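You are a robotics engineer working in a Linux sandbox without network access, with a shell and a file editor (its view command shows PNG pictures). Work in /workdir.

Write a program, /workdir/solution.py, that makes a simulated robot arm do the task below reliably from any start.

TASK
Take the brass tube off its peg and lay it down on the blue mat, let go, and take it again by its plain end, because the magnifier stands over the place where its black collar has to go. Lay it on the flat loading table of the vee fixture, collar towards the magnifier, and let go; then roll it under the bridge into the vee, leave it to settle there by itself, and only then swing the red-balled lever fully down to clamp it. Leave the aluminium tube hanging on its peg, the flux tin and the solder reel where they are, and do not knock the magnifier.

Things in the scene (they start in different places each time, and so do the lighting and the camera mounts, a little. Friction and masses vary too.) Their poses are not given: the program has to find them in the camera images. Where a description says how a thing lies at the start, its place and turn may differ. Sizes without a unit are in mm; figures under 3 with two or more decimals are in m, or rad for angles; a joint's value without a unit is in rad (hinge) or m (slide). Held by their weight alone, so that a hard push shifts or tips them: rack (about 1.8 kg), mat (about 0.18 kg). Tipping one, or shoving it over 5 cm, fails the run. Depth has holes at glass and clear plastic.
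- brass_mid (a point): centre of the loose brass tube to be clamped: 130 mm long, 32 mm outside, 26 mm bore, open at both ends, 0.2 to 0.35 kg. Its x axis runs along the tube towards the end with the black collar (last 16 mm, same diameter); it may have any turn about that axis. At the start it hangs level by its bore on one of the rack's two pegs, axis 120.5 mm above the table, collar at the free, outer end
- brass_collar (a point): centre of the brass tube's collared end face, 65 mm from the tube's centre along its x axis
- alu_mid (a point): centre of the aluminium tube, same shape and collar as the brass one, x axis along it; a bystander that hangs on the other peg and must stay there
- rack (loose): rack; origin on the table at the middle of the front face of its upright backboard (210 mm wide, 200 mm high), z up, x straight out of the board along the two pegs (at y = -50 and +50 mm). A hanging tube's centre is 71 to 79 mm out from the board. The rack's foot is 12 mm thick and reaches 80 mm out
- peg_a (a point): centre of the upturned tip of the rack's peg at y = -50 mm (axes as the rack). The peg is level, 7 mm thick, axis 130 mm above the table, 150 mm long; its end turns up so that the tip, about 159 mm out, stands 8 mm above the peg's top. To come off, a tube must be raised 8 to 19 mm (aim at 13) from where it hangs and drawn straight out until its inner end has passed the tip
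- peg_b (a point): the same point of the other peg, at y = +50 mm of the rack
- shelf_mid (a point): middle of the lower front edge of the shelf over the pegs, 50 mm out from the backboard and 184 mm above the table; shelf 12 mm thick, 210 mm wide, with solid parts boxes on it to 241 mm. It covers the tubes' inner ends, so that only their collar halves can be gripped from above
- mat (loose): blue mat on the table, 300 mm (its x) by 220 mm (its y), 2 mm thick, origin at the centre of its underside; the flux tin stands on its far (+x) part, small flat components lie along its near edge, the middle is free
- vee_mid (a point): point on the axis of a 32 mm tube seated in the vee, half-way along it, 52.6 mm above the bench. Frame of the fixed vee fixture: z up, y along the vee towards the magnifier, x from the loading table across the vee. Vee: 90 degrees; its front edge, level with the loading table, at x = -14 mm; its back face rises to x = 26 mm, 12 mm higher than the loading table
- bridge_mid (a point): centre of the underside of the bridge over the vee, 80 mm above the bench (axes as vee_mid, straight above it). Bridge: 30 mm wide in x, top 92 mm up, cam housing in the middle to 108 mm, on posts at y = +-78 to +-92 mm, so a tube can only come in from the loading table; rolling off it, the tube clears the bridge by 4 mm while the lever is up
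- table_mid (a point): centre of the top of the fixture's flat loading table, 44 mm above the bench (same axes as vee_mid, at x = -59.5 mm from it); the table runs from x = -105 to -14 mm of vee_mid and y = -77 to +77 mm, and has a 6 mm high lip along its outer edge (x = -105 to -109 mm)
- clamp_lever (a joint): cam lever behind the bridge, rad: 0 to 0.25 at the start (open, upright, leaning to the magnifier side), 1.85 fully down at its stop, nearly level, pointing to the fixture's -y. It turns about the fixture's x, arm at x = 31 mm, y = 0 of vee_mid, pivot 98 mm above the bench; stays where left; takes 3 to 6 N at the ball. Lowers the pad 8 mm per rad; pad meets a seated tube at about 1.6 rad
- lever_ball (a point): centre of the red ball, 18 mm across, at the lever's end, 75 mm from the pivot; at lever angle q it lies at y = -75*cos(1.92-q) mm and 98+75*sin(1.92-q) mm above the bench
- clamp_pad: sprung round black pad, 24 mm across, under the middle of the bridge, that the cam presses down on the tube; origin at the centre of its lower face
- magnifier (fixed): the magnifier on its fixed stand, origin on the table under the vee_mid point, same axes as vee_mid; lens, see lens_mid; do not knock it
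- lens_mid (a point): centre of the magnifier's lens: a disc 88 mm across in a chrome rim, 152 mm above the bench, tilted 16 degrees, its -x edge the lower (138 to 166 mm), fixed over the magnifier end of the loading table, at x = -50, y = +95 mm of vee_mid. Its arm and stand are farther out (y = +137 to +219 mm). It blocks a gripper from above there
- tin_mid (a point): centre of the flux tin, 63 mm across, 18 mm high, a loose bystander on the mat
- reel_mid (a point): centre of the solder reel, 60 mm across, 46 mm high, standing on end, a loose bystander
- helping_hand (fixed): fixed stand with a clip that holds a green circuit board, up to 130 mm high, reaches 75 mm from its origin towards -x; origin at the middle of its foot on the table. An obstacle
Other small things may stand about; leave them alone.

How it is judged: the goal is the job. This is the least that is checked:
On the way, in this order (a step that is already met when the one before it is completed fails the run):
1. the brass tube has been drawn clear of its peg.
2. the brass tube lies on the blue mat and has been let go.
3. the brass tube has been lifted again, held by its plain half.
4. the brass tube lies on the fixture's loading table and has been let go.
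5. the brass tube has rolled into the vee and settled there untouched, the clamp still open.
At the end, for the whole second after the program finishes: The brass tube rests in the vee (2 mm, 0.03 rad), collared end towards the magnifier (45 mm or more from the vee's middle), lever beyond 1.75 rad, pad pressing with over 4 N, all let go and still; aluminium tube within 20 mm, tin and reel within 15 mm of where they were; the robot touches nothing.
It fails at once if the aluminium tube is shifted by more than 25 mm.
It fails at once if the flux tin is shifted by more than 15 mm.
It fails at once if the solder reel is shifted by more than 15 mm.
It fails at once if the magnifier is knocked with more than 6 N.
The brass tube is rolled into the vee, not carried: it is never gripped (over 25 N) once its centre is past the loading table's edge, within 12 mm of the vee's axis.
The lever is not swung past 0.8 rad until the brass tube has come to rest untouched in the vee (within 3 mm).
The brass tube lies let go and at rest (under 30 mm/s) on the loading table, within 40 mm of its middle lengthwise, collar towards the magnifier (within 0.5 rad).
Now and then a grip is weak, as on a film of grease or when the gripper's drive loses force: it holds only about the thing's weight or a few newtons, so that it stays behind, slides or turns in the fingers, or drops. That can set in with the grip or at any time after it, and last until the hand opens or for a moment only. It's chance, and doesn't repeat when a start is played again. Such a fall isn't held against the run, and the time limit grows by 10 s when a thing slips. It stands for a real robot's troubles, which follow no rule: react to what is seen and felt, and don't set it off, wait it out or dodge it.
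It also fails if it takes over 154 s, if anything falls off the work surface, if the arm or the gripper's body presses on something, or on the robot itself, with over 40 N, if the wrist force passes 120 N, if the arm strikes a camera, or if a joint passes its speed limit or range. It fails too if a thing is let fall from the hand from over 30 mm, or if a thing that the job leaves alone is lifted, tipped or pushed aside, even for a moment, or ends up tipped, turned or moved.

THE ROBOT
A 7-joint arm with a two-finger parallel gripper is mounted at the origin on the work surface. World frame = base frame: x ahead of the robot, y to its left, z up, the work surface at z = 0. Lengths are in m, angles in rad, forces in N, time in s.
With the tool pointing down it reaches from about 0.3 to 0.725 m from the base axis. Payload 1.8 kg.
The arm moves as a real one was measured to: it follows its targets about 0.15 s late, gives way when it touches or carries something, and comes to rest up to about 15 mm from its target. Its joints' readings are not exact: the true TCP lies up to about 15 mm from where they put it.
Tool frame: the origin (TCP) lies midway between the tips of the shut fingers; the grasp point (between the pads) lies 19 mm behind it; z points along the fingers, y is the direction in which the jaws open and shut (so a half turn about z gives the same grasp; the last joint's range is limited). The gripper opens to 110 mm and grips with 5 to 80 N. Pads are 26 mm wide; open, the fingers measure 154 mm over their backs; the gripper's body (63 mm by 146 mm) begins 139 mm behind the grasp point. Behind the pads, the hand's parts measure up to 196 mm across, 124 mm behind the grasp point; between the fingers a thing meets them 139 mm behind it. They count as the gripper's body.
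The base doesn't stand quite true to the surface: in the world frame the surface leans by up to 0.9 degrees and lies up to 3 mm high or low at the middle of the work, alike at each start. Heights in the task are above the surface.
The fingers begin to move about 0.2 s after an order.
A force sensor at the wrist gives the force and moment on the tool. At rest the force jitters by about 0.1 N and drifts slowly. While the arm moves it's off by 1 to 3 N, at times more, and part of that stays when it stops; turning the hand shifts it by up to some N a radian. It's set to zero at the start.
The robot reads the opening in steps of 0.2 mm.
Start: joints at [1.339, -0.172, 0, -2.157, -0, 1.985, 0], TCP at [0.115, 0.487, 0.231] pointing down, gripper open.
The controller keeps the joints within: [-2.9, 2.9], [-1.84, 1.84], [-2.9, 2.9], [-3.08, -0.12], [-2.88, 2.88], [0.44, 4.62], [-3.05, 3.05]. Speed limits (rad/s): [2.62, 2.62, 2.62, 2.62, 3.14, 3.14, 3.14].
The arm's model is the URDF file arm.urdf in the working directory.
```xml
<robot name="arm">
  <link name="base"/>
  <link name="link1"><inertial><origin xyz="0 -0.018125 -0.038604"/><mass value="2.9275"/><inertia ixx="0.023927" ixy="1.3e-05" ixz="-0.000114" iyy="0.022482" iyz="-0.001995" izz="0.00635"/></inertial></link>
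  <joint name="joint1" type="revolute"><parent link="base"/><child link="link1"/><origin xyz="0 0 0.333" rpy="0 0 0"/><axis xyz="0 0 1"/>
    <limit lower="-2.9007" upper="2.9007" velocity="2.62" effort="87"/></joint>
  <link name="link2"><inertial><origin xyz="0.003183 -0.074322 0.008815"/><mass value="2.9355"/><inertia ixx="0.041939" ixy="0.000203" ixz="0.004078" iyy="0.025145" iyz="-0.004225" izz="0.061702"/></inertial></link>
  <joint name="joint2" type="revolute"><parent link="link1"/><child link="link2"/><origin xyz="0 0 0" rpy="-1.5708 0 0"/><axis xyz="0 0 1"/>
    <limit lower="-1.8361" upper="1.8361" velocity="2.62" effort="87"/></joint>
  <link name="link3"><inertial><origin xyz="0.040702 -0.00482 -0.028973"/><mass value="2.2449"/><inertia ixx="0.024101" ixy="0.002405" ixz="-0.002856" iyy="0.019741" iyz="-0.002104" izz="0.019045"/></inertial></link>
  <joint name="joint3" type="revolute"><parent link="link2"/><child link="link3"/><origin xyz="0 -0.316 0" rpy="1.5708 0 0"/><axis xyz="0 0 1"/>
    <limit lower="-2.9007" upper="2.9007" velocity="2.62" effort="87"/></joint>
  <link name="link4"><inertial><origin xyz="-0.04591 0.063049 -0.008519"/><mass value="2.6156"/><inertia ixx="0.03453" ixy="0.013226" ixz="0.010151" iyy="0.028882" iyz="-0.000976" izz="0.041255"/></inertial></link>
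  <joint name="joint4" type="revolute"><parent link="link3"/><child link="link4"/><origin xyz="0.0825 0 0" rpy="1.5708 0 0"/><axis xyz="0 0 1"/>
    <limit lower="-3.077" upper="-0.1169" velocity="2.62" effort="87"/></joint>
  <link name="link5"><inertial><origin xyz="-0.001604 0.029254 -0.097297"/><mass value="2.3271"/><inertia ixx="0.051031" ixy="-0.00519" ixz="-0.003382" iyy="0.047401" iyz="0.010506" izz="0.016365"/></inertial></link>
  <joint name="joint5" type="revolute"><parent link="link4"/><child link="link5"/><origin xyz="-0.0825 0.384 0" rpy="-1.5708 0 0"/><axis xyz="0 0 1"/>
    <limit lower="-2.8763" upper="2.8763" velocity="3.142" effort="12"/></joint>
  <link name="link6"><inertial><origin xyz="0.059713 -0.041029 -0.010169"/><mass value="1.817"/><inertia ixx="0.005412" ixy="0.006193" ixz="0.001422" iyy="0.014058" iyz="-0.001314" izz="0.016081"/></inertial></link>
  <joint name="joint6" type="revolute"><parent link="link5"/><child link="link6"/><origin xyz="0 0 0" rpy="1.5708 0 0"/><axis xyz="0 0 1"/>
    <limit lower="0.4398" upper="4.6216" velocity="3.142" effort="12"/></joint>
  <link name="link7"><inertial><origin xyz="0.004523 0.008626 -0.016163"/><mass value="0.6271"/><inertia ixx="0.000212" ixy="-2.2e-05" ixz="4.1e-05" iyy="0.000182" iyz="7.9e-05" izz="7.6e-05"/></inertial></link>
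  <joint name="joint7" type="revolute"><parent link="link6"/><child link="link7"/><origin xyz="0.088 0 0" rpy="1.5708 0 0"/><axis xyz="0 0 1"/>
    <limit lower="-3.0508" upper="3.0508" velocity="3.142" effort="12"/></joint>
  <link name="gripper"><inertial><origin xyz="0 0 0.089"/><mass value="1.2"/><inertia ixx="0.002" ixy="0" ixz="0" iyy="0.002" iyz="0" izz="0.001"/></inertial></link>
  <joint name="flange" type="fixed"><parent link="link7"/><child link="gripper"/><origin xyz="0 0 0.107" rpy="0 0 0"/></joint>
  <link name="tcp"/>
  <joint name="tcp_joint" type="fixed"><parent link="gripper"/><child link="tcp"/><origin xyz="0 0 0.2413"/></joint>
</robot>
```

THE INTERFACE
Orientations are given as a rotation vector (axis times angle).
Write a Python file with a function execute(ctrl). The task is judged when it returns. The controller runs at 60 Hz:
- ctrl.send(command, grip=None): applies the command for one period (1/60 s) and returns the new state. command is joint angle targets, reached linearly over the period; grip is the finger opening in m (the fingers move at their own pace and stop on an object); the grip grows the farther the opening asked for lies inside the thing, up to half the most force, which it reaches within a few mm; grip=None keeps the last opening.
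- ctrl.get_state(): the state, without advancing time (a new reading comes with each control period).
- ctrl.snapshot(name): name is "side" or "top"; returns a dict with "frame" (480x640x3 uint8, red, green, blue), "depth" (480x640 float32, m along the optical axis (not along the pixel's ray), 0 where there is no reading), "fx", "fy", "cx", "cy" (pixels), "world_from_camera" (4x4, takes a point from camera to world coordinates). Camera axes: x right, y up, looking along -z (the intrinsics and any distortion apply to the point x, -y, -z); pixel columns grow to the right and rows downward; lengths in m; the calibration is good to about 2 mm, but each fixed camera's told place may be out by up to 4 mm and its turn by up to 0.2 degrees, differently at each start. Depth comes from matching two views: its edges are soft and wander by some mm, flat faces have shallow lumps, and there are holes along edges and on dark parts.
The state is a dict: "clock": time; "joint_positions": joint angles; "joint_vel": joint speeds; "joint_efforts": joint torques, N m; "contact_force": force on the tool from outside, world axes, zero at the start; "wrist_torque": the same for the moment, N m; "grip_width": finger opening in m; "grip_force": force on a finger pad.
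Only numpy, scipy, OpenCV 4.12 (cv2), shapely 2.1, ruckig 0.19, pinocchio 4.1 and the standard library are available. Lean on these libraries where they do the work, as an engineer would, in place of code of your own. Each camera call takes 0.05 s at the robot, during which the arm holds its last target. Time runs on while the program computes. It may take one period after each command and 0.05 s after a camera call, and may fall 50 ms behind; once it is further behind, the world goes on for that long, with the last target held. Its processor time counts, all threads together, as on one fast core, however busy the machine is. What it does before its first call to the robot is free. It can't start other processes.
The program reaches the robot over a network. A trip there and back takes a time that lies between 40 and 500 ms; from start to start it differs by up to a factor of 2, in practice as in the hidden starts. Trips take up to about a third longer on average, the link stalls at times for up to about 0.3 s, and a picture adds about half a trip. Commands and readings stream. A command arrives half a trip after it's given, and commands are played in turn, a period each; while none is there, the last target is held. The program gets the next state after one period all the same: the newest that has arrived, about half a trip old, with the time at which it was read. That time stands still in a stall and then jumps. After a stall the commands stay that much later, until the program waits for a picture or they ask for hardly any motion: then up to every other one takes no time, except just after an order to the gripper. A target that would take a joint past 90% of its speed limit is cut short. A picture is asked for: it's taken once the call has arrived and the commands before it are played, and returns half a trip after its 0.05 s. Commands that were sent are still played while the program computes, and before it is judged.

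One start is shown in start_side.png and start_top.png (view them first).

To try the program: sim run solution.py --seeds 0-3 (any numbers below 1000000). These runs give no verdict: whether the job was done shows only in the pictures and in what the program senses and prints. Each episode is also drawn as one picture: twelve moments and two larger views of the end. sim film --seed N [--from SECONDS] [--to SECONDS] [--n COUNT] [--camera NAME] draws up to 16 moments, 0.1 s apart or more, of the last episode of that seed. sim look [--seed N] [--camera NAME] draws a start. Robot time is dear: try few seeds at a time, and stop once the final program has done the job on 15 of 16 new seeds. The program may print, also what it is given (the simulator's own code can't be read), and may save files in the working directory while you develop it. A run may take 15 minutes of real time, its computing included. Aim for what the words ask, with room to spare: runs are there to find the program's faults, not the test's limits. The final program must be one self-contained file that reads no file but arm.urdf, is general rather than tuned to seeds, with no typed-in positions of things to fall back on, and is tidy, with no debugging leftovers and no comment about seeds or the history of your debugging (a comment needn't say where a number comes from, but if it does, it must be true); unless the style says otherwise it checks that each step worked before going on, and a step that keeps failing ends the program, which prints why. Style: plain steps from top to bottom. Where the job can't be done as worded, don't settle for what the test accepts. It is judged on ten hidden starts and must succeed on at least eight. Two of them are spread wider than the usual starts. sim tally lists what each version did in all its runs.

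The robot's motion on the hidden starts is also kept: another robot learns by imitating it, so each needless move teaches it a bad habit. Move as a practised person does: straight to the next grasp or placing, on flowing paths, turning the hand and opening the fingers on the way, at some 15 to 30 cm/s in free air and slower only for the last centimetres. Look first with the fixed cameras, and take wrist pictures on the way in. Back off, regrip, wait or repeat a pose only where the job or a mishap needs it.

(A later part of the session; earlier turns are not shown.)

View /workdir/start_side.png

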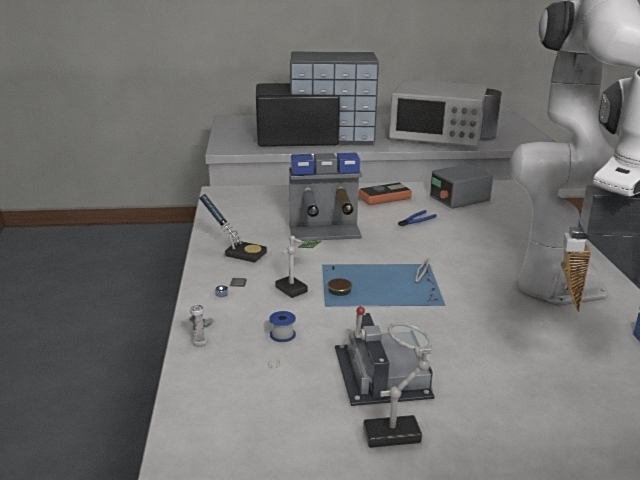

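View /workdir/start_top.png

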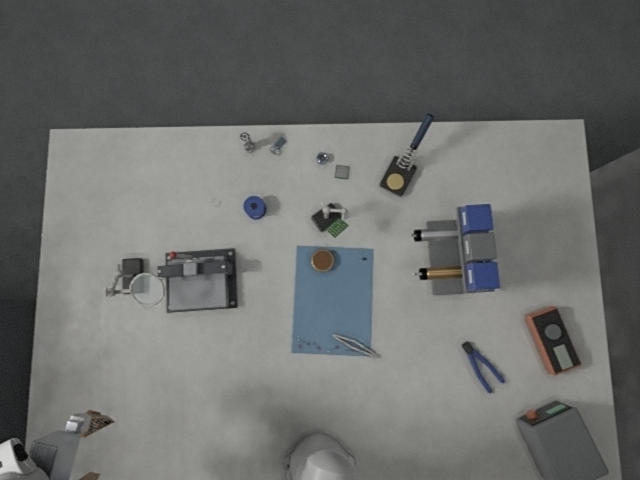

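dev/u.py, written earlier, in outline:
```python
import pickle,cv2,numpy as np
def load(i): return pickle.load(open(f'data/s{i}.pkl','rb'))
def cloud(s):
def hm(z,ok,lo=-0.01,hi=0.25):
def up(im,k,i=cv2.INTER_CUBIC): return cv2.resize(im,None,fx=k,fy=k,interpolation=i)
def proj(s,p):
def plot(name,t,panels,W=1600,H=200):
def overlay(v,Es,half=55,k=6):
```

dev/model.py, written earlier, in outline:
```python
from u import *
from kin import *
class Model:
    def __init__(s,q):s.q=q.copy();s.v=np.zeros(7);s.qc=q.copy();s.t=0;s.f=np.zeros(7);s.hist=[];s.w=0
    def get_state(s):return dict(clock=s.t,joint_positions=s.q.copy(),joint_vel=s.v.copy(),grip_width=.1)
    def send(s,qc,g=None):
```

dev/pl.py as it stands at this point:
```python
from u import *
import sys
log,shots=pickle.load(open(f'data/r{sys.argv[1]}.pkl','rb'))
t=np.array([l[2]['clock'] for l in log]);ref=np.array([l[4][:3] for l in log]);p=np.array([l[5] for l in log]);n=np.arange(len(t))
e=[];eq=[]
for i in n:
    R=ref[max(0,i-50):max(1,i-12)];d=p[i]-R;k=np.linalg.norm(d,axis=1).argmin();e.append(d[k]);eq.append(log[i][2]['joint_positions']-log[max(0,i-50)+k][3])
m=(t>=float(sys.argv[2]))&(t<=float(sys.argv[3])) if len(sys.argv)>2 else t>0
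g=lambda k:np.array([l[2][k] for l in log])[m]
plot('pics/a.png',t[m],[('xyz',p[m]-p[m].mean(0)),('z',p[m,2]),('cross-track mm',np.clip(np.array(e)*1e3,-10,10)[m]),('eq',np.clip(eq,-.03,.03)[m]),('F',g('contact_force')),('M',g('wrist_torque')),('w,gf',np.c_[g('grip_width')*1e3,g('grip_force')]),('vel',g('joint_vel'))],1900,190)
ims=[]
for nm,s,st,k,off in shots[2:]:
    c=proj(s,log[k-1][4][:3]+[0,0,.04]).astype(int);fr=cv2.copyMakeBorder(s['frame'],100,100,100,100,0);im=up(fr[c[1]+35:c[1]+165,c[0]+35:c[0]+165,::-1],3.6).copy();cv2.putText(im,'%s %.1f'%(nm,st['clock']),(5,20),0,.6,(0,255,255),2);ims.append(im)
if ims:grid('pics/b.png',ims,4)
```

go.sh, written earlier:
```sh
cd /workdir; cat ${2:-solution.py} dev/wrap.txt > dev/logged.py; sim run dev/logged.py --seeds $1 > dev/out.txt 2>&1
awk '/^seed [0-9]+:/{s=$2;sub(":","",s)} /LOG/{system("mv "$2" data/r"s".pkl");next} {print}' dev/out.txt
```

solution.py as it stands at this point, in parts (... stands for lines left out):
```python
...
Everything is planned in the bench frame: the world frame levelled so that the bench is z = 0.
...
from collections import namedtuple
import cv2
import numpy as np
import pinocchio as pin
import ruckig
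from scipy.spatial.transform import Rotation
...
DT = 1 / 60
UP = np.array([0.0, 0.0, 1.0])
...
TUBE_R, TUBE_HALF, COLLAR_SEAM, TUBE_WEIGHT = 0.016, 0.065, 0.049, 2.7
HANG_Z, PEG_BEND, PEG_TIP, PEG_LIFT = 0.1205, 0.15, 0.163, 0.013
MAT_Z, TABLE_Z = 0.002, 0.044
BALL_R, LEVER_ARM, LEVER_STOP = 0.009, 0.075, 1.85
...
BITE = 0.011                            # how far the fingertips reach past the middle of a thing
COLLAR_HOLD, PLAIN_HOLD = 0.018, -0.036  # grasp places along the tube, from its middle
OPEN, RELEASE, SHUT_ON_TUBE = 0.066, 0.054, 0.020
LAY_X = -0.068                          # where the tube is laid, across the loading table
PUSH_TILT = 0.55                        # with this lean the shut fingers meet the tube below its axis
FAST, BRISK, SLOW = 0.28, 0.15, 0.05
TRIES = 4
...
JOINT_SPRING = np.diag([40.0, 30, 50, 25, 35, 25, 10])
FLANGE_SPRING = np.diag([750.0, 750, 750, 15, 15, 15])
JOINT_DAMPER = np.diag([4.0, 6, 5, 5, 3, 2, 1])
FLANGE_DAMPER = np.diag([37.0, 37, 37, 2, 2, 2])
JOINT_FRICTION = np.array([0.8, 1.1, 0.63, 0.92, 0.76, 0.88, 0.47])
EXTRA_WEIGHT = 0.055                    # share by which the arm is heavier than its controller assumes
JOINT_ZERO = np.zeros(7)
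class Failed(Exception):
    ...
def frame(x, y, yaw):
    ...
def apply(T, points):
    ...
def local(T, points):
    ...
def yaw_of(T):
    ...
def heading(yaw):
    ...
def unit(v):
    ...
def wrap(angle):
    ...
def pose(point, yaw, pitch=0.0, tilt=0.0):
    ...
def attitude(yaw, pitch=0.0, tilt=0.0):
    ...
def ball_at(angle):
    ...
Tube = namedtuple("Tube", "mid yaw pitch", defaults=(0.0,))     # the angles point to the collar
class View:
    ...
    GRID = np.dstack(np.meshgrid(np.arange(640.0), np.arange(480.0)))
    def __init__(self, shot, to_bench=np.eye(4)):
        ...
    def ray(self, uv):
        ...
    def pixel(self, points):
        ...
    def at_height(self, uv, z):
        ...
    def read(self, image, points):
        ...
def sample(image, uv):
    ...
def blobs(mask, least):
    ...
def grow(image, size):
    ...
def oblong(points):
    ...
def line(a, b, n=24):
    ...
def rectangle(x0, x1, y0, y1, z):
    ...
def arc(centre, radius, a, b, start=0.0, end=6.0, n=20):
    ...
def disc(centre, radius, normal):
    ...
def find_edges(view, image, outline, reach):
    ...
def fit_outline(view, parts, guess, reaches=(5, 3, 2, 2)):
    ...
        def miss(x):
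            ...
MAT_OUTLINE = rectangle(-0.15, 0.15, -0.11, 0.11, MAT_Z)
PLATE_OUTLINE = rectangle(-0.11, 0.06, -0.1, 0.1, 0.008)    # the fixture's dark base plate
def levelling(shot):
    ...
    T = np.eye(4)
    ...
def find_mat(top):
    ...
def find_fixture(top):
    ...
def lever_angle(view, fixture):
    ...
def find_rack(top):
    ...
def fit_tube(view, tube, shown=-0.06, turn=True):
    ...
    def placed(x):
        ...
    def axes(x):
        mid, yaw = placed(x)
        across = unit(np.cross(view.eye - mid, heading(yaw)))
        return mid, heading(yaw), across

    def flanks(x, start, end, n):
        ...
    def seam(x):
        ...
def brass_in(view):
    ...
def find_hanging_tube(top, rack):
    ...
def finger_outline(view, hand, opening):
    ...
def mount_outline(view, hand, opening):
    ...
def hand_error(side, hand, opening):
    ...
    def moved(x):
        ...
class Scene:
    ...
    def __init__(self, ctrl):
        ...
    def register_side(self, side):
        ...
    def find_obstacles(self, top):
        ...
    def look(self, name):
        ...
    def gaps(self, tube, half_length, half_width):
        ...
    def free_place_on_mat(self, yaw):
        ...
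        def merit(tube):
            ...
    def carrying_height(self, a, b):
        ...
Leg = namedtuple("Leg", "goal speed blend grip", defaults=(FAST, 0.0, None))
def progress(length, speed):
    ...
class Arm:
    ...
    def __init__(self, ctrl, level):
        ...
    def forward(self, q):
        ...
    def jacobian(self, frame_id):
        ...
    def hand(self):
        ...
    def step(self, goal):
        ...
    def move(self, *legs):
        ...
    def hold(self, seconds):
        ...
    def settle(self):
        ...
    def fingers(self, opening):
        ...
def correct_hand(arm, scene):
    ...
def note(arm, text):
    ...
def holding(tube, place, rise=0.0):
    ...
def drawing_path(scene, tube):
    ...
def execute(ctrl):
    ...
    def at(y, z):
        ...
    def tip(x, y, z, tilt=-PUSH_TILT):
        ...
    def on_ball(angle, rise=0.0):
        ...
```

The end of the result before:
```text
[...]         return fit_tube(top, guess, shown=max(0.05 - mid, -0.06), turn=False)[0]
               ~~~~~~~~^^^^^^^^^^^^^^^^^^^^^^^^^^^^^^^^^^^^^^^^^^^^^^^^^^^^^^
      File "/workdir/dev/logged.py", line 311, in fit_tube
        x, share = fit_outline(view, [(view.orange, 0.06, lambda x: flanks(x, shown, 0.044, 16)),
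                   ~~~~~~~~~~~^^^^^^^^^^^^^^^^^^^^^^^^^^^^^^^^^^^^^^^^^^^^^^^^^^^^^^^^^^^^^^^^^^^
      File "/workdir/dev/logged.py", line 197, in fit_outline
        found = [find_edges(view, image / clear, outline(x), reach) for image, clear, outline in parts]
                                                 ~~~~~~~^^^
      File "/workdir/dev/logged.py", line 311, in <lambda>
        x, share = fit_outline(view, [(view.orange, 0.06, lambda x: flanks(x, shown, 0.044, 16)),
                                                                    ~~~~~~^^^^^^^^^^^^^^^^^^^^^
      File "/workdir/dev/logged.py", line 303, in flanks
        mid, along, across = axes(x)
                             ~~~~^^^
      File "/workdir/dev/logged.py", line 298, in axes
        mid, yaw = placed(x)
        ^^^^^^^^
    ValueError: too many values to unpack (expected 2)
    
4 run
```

```bash
cd /workdir; sed -i 's/mid, yaw = placed(x)/mid, yaw, _ = placed(x)/' solution.py
cat > dev/dry.py <<'E'
from u import *
from model import Model
import sys;sys.path.insert(0,'.');import solution as S
d=load(6)
class C(Model):
    def snapshot(s,n):return d[n][0]
    def get_state(s):return dict(super().get_state(),contact_force=np.zeros(3),wrist_torque=np.zeros(3),grip_force=0)
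S.lever_angle0=S.lever_angle
S.execute(C(d['state']['joint_positions']))
E
python dev/dry.py | tail -3 && sh dev/go.sh 1,2,6,7
```

```text
33.6 ball track [-0.7  0.6 -0.2] F [0. 0. 0.] M [0. 0. 0.] w 0.1 0
36.0 lever track [-2.3 -1.8 -5.1] F [0. 0. 0.] M [0. 0. 0.] w 0.1 0
lever 0.07433448259384595
seed 1: ran (40.07 s, 0.24 s of it while the program computed)
  peaks (forces smoothed over 0.04 s; joint_speed as a share of its limit): {'wrist_N': 68.45, 'joint_speed': 0.51}
  printed:
    tube Tube(mid=array([ 0.48387192, -0.38840341,  0.1205    ]), yaw=np.float64(1.7511384533591396), pitch=0.0) fixture [0.47241775 0.12301926] 1.7745613259207955 0.12013053082466787
    hand [ -1.3  -0.2 -13.3] 0.89 track [-1.   0.8  0.6]
    7.6 gripped track [-1.4  0.9  0.5] F [-0.1  0.3  0.3] M [-0.091  0.059  0.007] w 0.0291 39.9
    spot [2.00000000e-02 2.31391441e-17 1.80000000e-02] 0.07 0.0
    12.1 on mat track [-0.8  0.7  3.1] F [0.  0.2 2.1] M [-0.049  0.092  0.001] w 0.0291 40.0
    13.0 open track [-1.7  0.5  0.3] F [ 0.3  0.3 -0. ] M [-0.092 -0.011  0.003] w 0.066 0.0
    hand [-7.  -1.5 -1.1] 0.82 track [-1.5  0.5  0.8]
    15.5 regripped track [-1.4  0.6  0.8] F [ 0.2  0.3 -0.1] M [-0.107  0.034 -0.002] w 0.0291 40.0
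    carry 0.1313319869820083
    hand [-3.9 -0.8  3.1] 0.54 track [-0.   0.5 -0.3]
    18.9 over table track [-0.   0.5 -0.3] F [ 0.5  0.2 -2.8] M [-0.137 -0.077 -0.022] w 0.0291 40.0
    21.0 on table track [0.2 0.9 3.8] F [-0.8  0.1  4.8] M [-0.021  0.357  0.003] w 0.0291 40.0
    21.9 open track [-8.4 -1.  -0.8] F [-8.4 -1.6  7.4] M [-0.468  2.251  0.093] w 0.0537 5.6
    hand [3.6 0.8 2. ] 0.88 track [81.3 32.2 70.9]
    laid [-65.1  -9.2  60. ] 0.113 0.4
    hand [-2.3 -0.5 -4.8] 0.78 track [ 0.   1.3 -0.2]
    32.7 ball track [-4.3  0.7  0.1] F [-3.9 -0.1  4. ] M [-0.208  1.488 -0.067] w 0.0094 39.9
    35.2 lever track [-2.2 -4.8 10.7] F [-2.8 -1.8 16.4] M [-0.946  1.189 -0.025] w 0.0082 9.6
    lever 1.814090996445681
seed 2: ran (46.43 s, 0.23 s of it while the program computed)
  peaks (forces smoothed over 0.04 s; joint_speed as a share of its limit): {'wrist_N': 14.17, 'joint_speed': 0.59}
  printed:
    tube Tube(mid=array([ 0.43815198, -0.3472049 ,  0.1205    ]), yaw=np.float64(1.4109978960772214), pitch=0.0) fixture [0.45433811 0.15181478] 1.4888234290818978 0.11531853560926733
    hand [ 3.3 -0.5 -0.6] 0.98 track [-1.4  0.9 -1. ]
    8.4 gripped track [-0.6  0.3  0.3] F [-0.   0.2  1. ] M [-0.005  0.055 -0.025] w 0.0291 40.0
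    spot [0.    0.    0.018] 0.07 0.0
    13.0 on mat track [-0.5  0.7  4.1] F [-0.7 -0.1  1.1] M [-0.024  0.282 -0.007] w 0.0291 40.0
    14.1 open track [-1.5  0.5  0.2] F [ 0.  -0.1 -0.2] M [-0.077 -0.017  0.002] w 0.0658 0.0
    hand [-4.1  0.3  2. ] 0.89 track [-1.   0.3  0.8]
    17.2 regripped track [-0.8  0.3  0.9] F [-0.4  0.1  0.8] M [-0.041  0.129  0.011] w 0.0291 40.0
    carry 0.137477667467195
    hand [-0.6  0.   1.4] 0.69 track [ 0.1  0.8 -1.1]
    21.4 over table track [ 0.1  0.8 -1.1] F [ 0.   0.  -3.1] M [-0.133 -0.031  0.016] w 0.0291 40.0
    23.7 on table track [1.3 1.6 6.1] F [-1.6  0.   6.6] M [0.047 0.55  0.045] w 0.0291 40.0
    24.8 open track [-1.1  1.  -1.6] F [ 0.   0.2 -0.4] M [-0.041 -0.022  0.003] w 0.0539 0.0
    hand [ 5.3 -0.2  1.5] 0.55 track [33.8 52.  37.6]
    laid [-67.9  -7.4  60. ] 0.013 0.76
    hand [-5.   0.4 -4. ] 0.98 track [ 0.7  1.4 -0.2]
    37.9 ball track [1.1 1.3 0.4] F [-0.9  1.1  2.9] M [ 0.305  0.413 -0.029] w 0.0127 40.0
    40.5 lever track [1.5 2.3 4.3] F [-1.8  0.4  9.7] M [0.169 0.464 0.004] w 0.0127 40.0
    lever 1.806817435317343
seed 6: ran (46.63 s, 0.26 s of it while the program computed)
  peaks (forces smoothed over 0.04 s; joint_speed as a share of its limit): {'wrist_N': 12.57, 'joint_speed': 0.86}
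  printed:
    tube Tube(mid=array([ 0.62980687, -0.28634843,  0.1205    ]), yaw=np.float64(1.5219520181166146), pitch=0.0) fixture [0.49715862 0.2211251 ] 1.6889439659937102 0.022095059002084423
    hand [ 0. -0. -9.] 0.87 track [-1.7  1.4  1. ]
    8.5 gripped track [-0.8  1.1  1.1] F [-0.3  0.3  1.5] M [-0.009  0.039 -0.03 ] w 0.0291 40.1
    spot [0.    0.    0.018] 0.16866554401571174 0.26780377692795915
    14.1 on mat track [-0.3  0.1  1.2] F [-0.3  0.1 -2.6] M [-0.035 -0.089 -0.008] w 0.0291 40.1
    15.2 open track [-1.   0.1 -0.5] F [-0.2  0.1  0.1] M [-0.082 -0.021 -0.007] w 0.0658 0.0
    hand [-6.5 -0.8  5.8] 0.87 track [-0.8  0.2 -0.1]
    18.4 regripped track [-0.7  0.2 -0.1] F [-0.6  0.3  0.6] M [-0.069  0.143  0.007] w 0.0291 40.0
    carry 0.12371146752277337
    hand [-5.4 -0.7  1.6] 0.54 track [-0.4  0.9 -0.6]
    22.1 over table track [-0.4  0.9 -0.6] F [-0.4  0.3 -3. ] M [-0.126 -0.06  -0.008] w 0.0291 40.0
    24.6 on table track [ 0.4  1.2 11.5] F [-2.6 -0.1  9.4] M [-0.036  0.899  0.051] w 0.0289 40.7
    25.7 open track [-2.8  0.7 -0.4] F [-4.3 -0.9  3.6] M [-0.391  1.008 -0.049] w 0.0539 2.7
    hand [ 1.   0.1 11.6] 0.41 track [-3.6  2.2 -4.2]
    laid [-64.6  -6.9  60. ] 0.021 0.64
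    hand [  1.2   0.1 -14. ] 0.66 track [0.1 1.4 0. ]
    38.0 ball track [-1.8  1.3  0.2] F [-3.4 -0.2  3.1] M [-0.107  1.076 -0.035] w 0.0127 40.0
    40.7 lever track [-2.1  3.   3.8] F [-2.9 -0.1 12.3] M [1.000e-03 1.016e+00 2.000e-03] w 0.0127 40.0
    lever 1.8020995312923693
seed 7: ran (42.78 s, 0.23 s of it while the program computed)
  peaks (forces smoothed over 0.04 s; joint_speed as a share of its limit): {'wrist_N': 10.26, 'joint_speed': 0.58}
  printed:
    tube Tube(mid=array([ 0.52583645, -0.26494114,  0.1205    ]), yaw=np.float64(1.4635847138141713), pitch=0.0) fixture [0.59550613 0.21153604] 1.368981272701204 -0.023665392642123875
    hand [-2.   0.2 -2.8] 0.96 track [-1.1  0.8  0.5]
    8.0 gripped track [-0.3  0.6  0.6] F [0.  0.1 0.6] M [-0.062 -0.057 -0.022] w 0.0291 40.0
    spot [-0.02   0.01   0.018] 0.07 0.0
    12.3 on mat track [-1.2  0.3  1.9] F [-3.4  1.  12. ] M [ 0.302  0.985 -0.004] w 0.0291 40.0
    13.4 open track [-0.9  0.1 -0.2] F [-0.  -0.1 -0.1] M [-0.057 -0.004  0.012] w 0.0658 0.0
    hand [-2.8  0.6  3.3] 0.83 track [-0.9  0.  -0.1]
    16.2 regripped track [-0.5 -0.1 -0.1] F [-0.7  0.3  0.8] M [0.046 0.226 0.012] w 0.0291 40.0
    carry 0.11230461406988587
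    hand [-1.2  0.3  0.3] 0.66 track [-0.3  1.1  0.1]
    19.8 over table track [-0.3  1.1  0.1] F [-0.2  0.1 -3.2] M [-0.102 -0.006 -0.01 ] w 0.0275 40.0
    21.8 on table track [0.4 1.9 9. ] F [-1.6  0.1  8.6] M [0.031 0.576 0.008] w 0.0277 40.0
    22.9 open track [-1.3  0.2 -0.9] F [-0.5  0.   1.7] M [-0.103  0.142 -0.018] w 0.0539 1.2
    hand [ 2.8 -0.6  1.8] 0.85 track [ 0.6  1.6 -0.4]
    laid [-72.9  -7.4  60. ] 0.002 0.66
    hand [-1.1  0.2 -5.6] 0.82 track [-0.2  0.6  1.1]
    34.7 ball track [3.4 0.2 1.1] F [-0.5 -0.7  2.2] M [-0.279  0.216 -0.014] w 0.0091 40.0
    37.4 lever track [ 3.2 -0.2  6.7] F [ 1.  -3.   8.5] M [-0.706 -0.356  0.024] w 0.0091 40.0
    lever 1.748098600153392
seed 1 drawn, picture: /workdir/pics/film_21_1.png
seed 2 drawn, picture: /workdir/pics/film_21_2.png
seed 6 drawn, picture: /workdir/pics/film_21_6.png
seed 7 drawn, picture: /workdir/pics/film_21_7.png
4 run
```

```bash
cd /workdir; python dev/pl.py 1 19 37; python - <<'E'
import pickle,numpy as np
np.set_printoptions(precision=3,suppress=True,linewidth=150)
for s in (1,6):
  log,sh=pickle.load(open(f'data/r{s}.pkl','rb'));k=sh[6][3]
  for l in log[k-150:k+60:10]:print(l[3],l[4])
  print()
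E
```

View /workdir/pics/a.png

View /workdir/pics/b.png

```text
[ 0.127 -0.123  0.056 -2.597 -0.001  2.477 -1.591] [0.413 0.074 0.046 1.775 0.    0.   ]
[ 0.128 -0.136  0.055 -2.593  0.     2.46  -1.592] [0.413 0.074 0.052 1.775 0.    0.   ]
[ 0.13  -0.178  0.053 -2.578  0.003  2.403 -1.594] [0.413 0.074 0.071 1.775 0.    0.   ]
[ 0.132 -0.219  0.051 -2.558  0.005  2.343 -1.596] [ 0.413  0.074  0.091  1.775  0.    -0.   ]
[ 0.135 -0.247  0.05  -2.57   0.007  2.341 -1.596] [ 0.412  0.075  0.099  1.775  0.    -0.015]
[ 0.145 -0.308  0.049 -2.648  0.012  2.417 -1.592] [ 0.408  0.077  0.098  1.775  0.    -0.073]
[ 0.163 -0.409  0.048 -2.782  0.02   2.552 -1.581] [ 0.401  0.082  0.098  1.775  0.    -0.175]
[ 0.185 -0.517  0.052 -2.93   0.023  2.709 -1.562] [ 0.393  0.088  0.097  1.775  0.    -0.292]
[ 0.204 -0.609  0.064 -3.071  0.021  2.872 -1.532] [ 0.386  0.093  0.096  1.775  0.    -0.407]
[ 0.214 -0.666  0.085 -3.178  0.017  3.013 -1.498] [ 0.38   0.098  0.095  1.775  0.    -0.498]
[ 0.217 -0.681  0.102 -3.227  0.015  3.091 -1.478] [ 0.377  0.1    0.094  1.775  0.    -0.543]
[ 0.208 -0.625  0.114 -3.239  0.013  3.166 -1.471] [ 0.376  0.1    0.085  1.775  0.    -0.55 ]
[ 0.183 -0.507  0.139 -3.24   0.011  3.287 -1.465] [ 0.376  0.1    0.067  1.775  0.    -0.55 ]
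[ 0.16  -0.43   0.164 -3.238  0.015  3.362 -1.465] [ 0.376  0.1    0.056  1.775  0.    -0.55 ]
[ 0.157 -0.424  0.166 -3.238  0.016  3.368 -1.465] [ 0.376  0.1    0.055  1.775  0.    -0.55 ]
[ 0.157 -0.424  0.166 -3.238  0.016  3.368 -1.465] [ 0.38   0.101  0.057  1.775  0.    -0.55 ]
[ 0.152 -0.408  0.17  -3.226  0.016  3.373 -1.467] [ 0.383  0.102  0.057  1.775  0.    -0.55 ]
[ 0.132 -0.356  0.183 -3.188  0.02   3.386 -1.475] [ 0.395  0.104  0.056  1.775  0.    -0.55 ]
[ 0.111 -0.307  0.199 -3.147  0.026  3.395 -1.486] [ 0.408  0.107  0.056  1.775  0.    -0.55 ]
[ 0.089 -0.261  0.218 -3.106  0.036  3.4   -1.498] [ 0.421  0.109  0.055  1.775  0.    -0.55 ]
[ 0.065 -0.219  0.241 -3.065  0.05   3.402 -1.514] [ 0.434  0.112  0.055  1.775  0.    -0.55 ]

[ 0.144  0.023  0.242 -2.441 -0.028  2.464 -1.281] [0.434 0.177 0.046 1.689 0.    0.   ]
[ 0.146  0.011  0.24  -2.437 -0.023  2.449 -1.285] [0.434 0.177 0.052 1.689 0.    0.   ]
[ 0.154 -0.028  0.234 -2.424 -0.008  2.397 -1.296] [0.434 0.177 0.071 1.689 0.    0.   ]
[ 0.162 -0.066  0.226 -2.407  0.004  2.343 -1.304] [ 0.434  0.177  0.091  1.689  0.    -0.   ]
[ 0.17  -0.093  0.222 -2.419  0.006  2.344 -1.302] [ 0.433  0.178  0.099  1.689  0.    -0.015]
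[ 0.197 -0.144  0.214 -2.495 -0.004  2.425 -1.277] [ 0.429  0.181  0.098  1.689  0.    -0.073]
[ 0.235 -0.224  0.21  -2.621 -0.039  2.567 -1.214] [ 0.423  0.187  0.098  1.689  0.    -0.175]
[ 0.25  -0.301  0.235 -2.754 -0.114  2.731 -1.108] [ 0.415  0.193  0.097  1.689  0.    -0.292]
[ 0.199 -0.364  0.321 -2.872 -0.226  2.895 -0.96 ] [ 0.408  0.199  0.096  1.689  0.    -0.407]
[ 0.083 -0.414  0.47  -2.954 -0.315  3.031 -0.825] [ 0.402  0.204  0.095  1.689  0.    -0.498]
[-0.    -0.442  0.578 -2.991 -0.341  3.104 -0.763] [ 0.4    0.206  0.094  1.689  0.    -0.543]
[-0.097 -0.425  0.677 -2.999 -0.359  3.158 -0.73 ] [ 0.399  0.206  0.085  1.689  0.    -0.55 ]
[-0.288 -0.395  0.869 -2.999 -0.372  3.239 -0.696] [ 0.399  0.206  0.067  1.689  0.    -0.55 ]
[-0.42  -0.385  1.008 -2.998 -0.363  3.288 -0.685] [ 0.399  0.206  0.056  1.689  0.    -0.55 ]
[-0.432 -0.385  1.02  -2.998 -0.362  3.292 -0.685] [ 0.399  0.206  0.055  1.689  0.    -0.55 ]
[-0.432 -0.385  1.02  -2.998 -0.362  3.292 -0.685] [ 0.4    0.207  0.067  1.689  0.    -0.55 ]
[-0.463 -0.378  1.045 -2.989 -0.361  3.296 -0.69 ] [ 0.404  0.207  0.066  1.689  0.    -0.55 ]
[-0.573 -0.357  1.136 -2.956 -0.357  3.308 -0.706] [ 0.416  0.208  0.064  1.689  0.    -0.55 ]
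[-0.697 -0.338  1.24  -2.92  -0.353  3.318 -0.723] [ 0.429  0.21   0.062  1.689  0.    -0.55 ]
[-0.825 -0.323  1.349 -2.883 -0.35   3.325 -0.738] [ 0.442  0.212  0.059  1.689  0.    -0.55 ]
[-0.956 -0.312  1.461 -2.846 -0.351  3.329 -0.75 ] [ 0.455  0.213  0.057  1.689  0.    -0.55 ]
```

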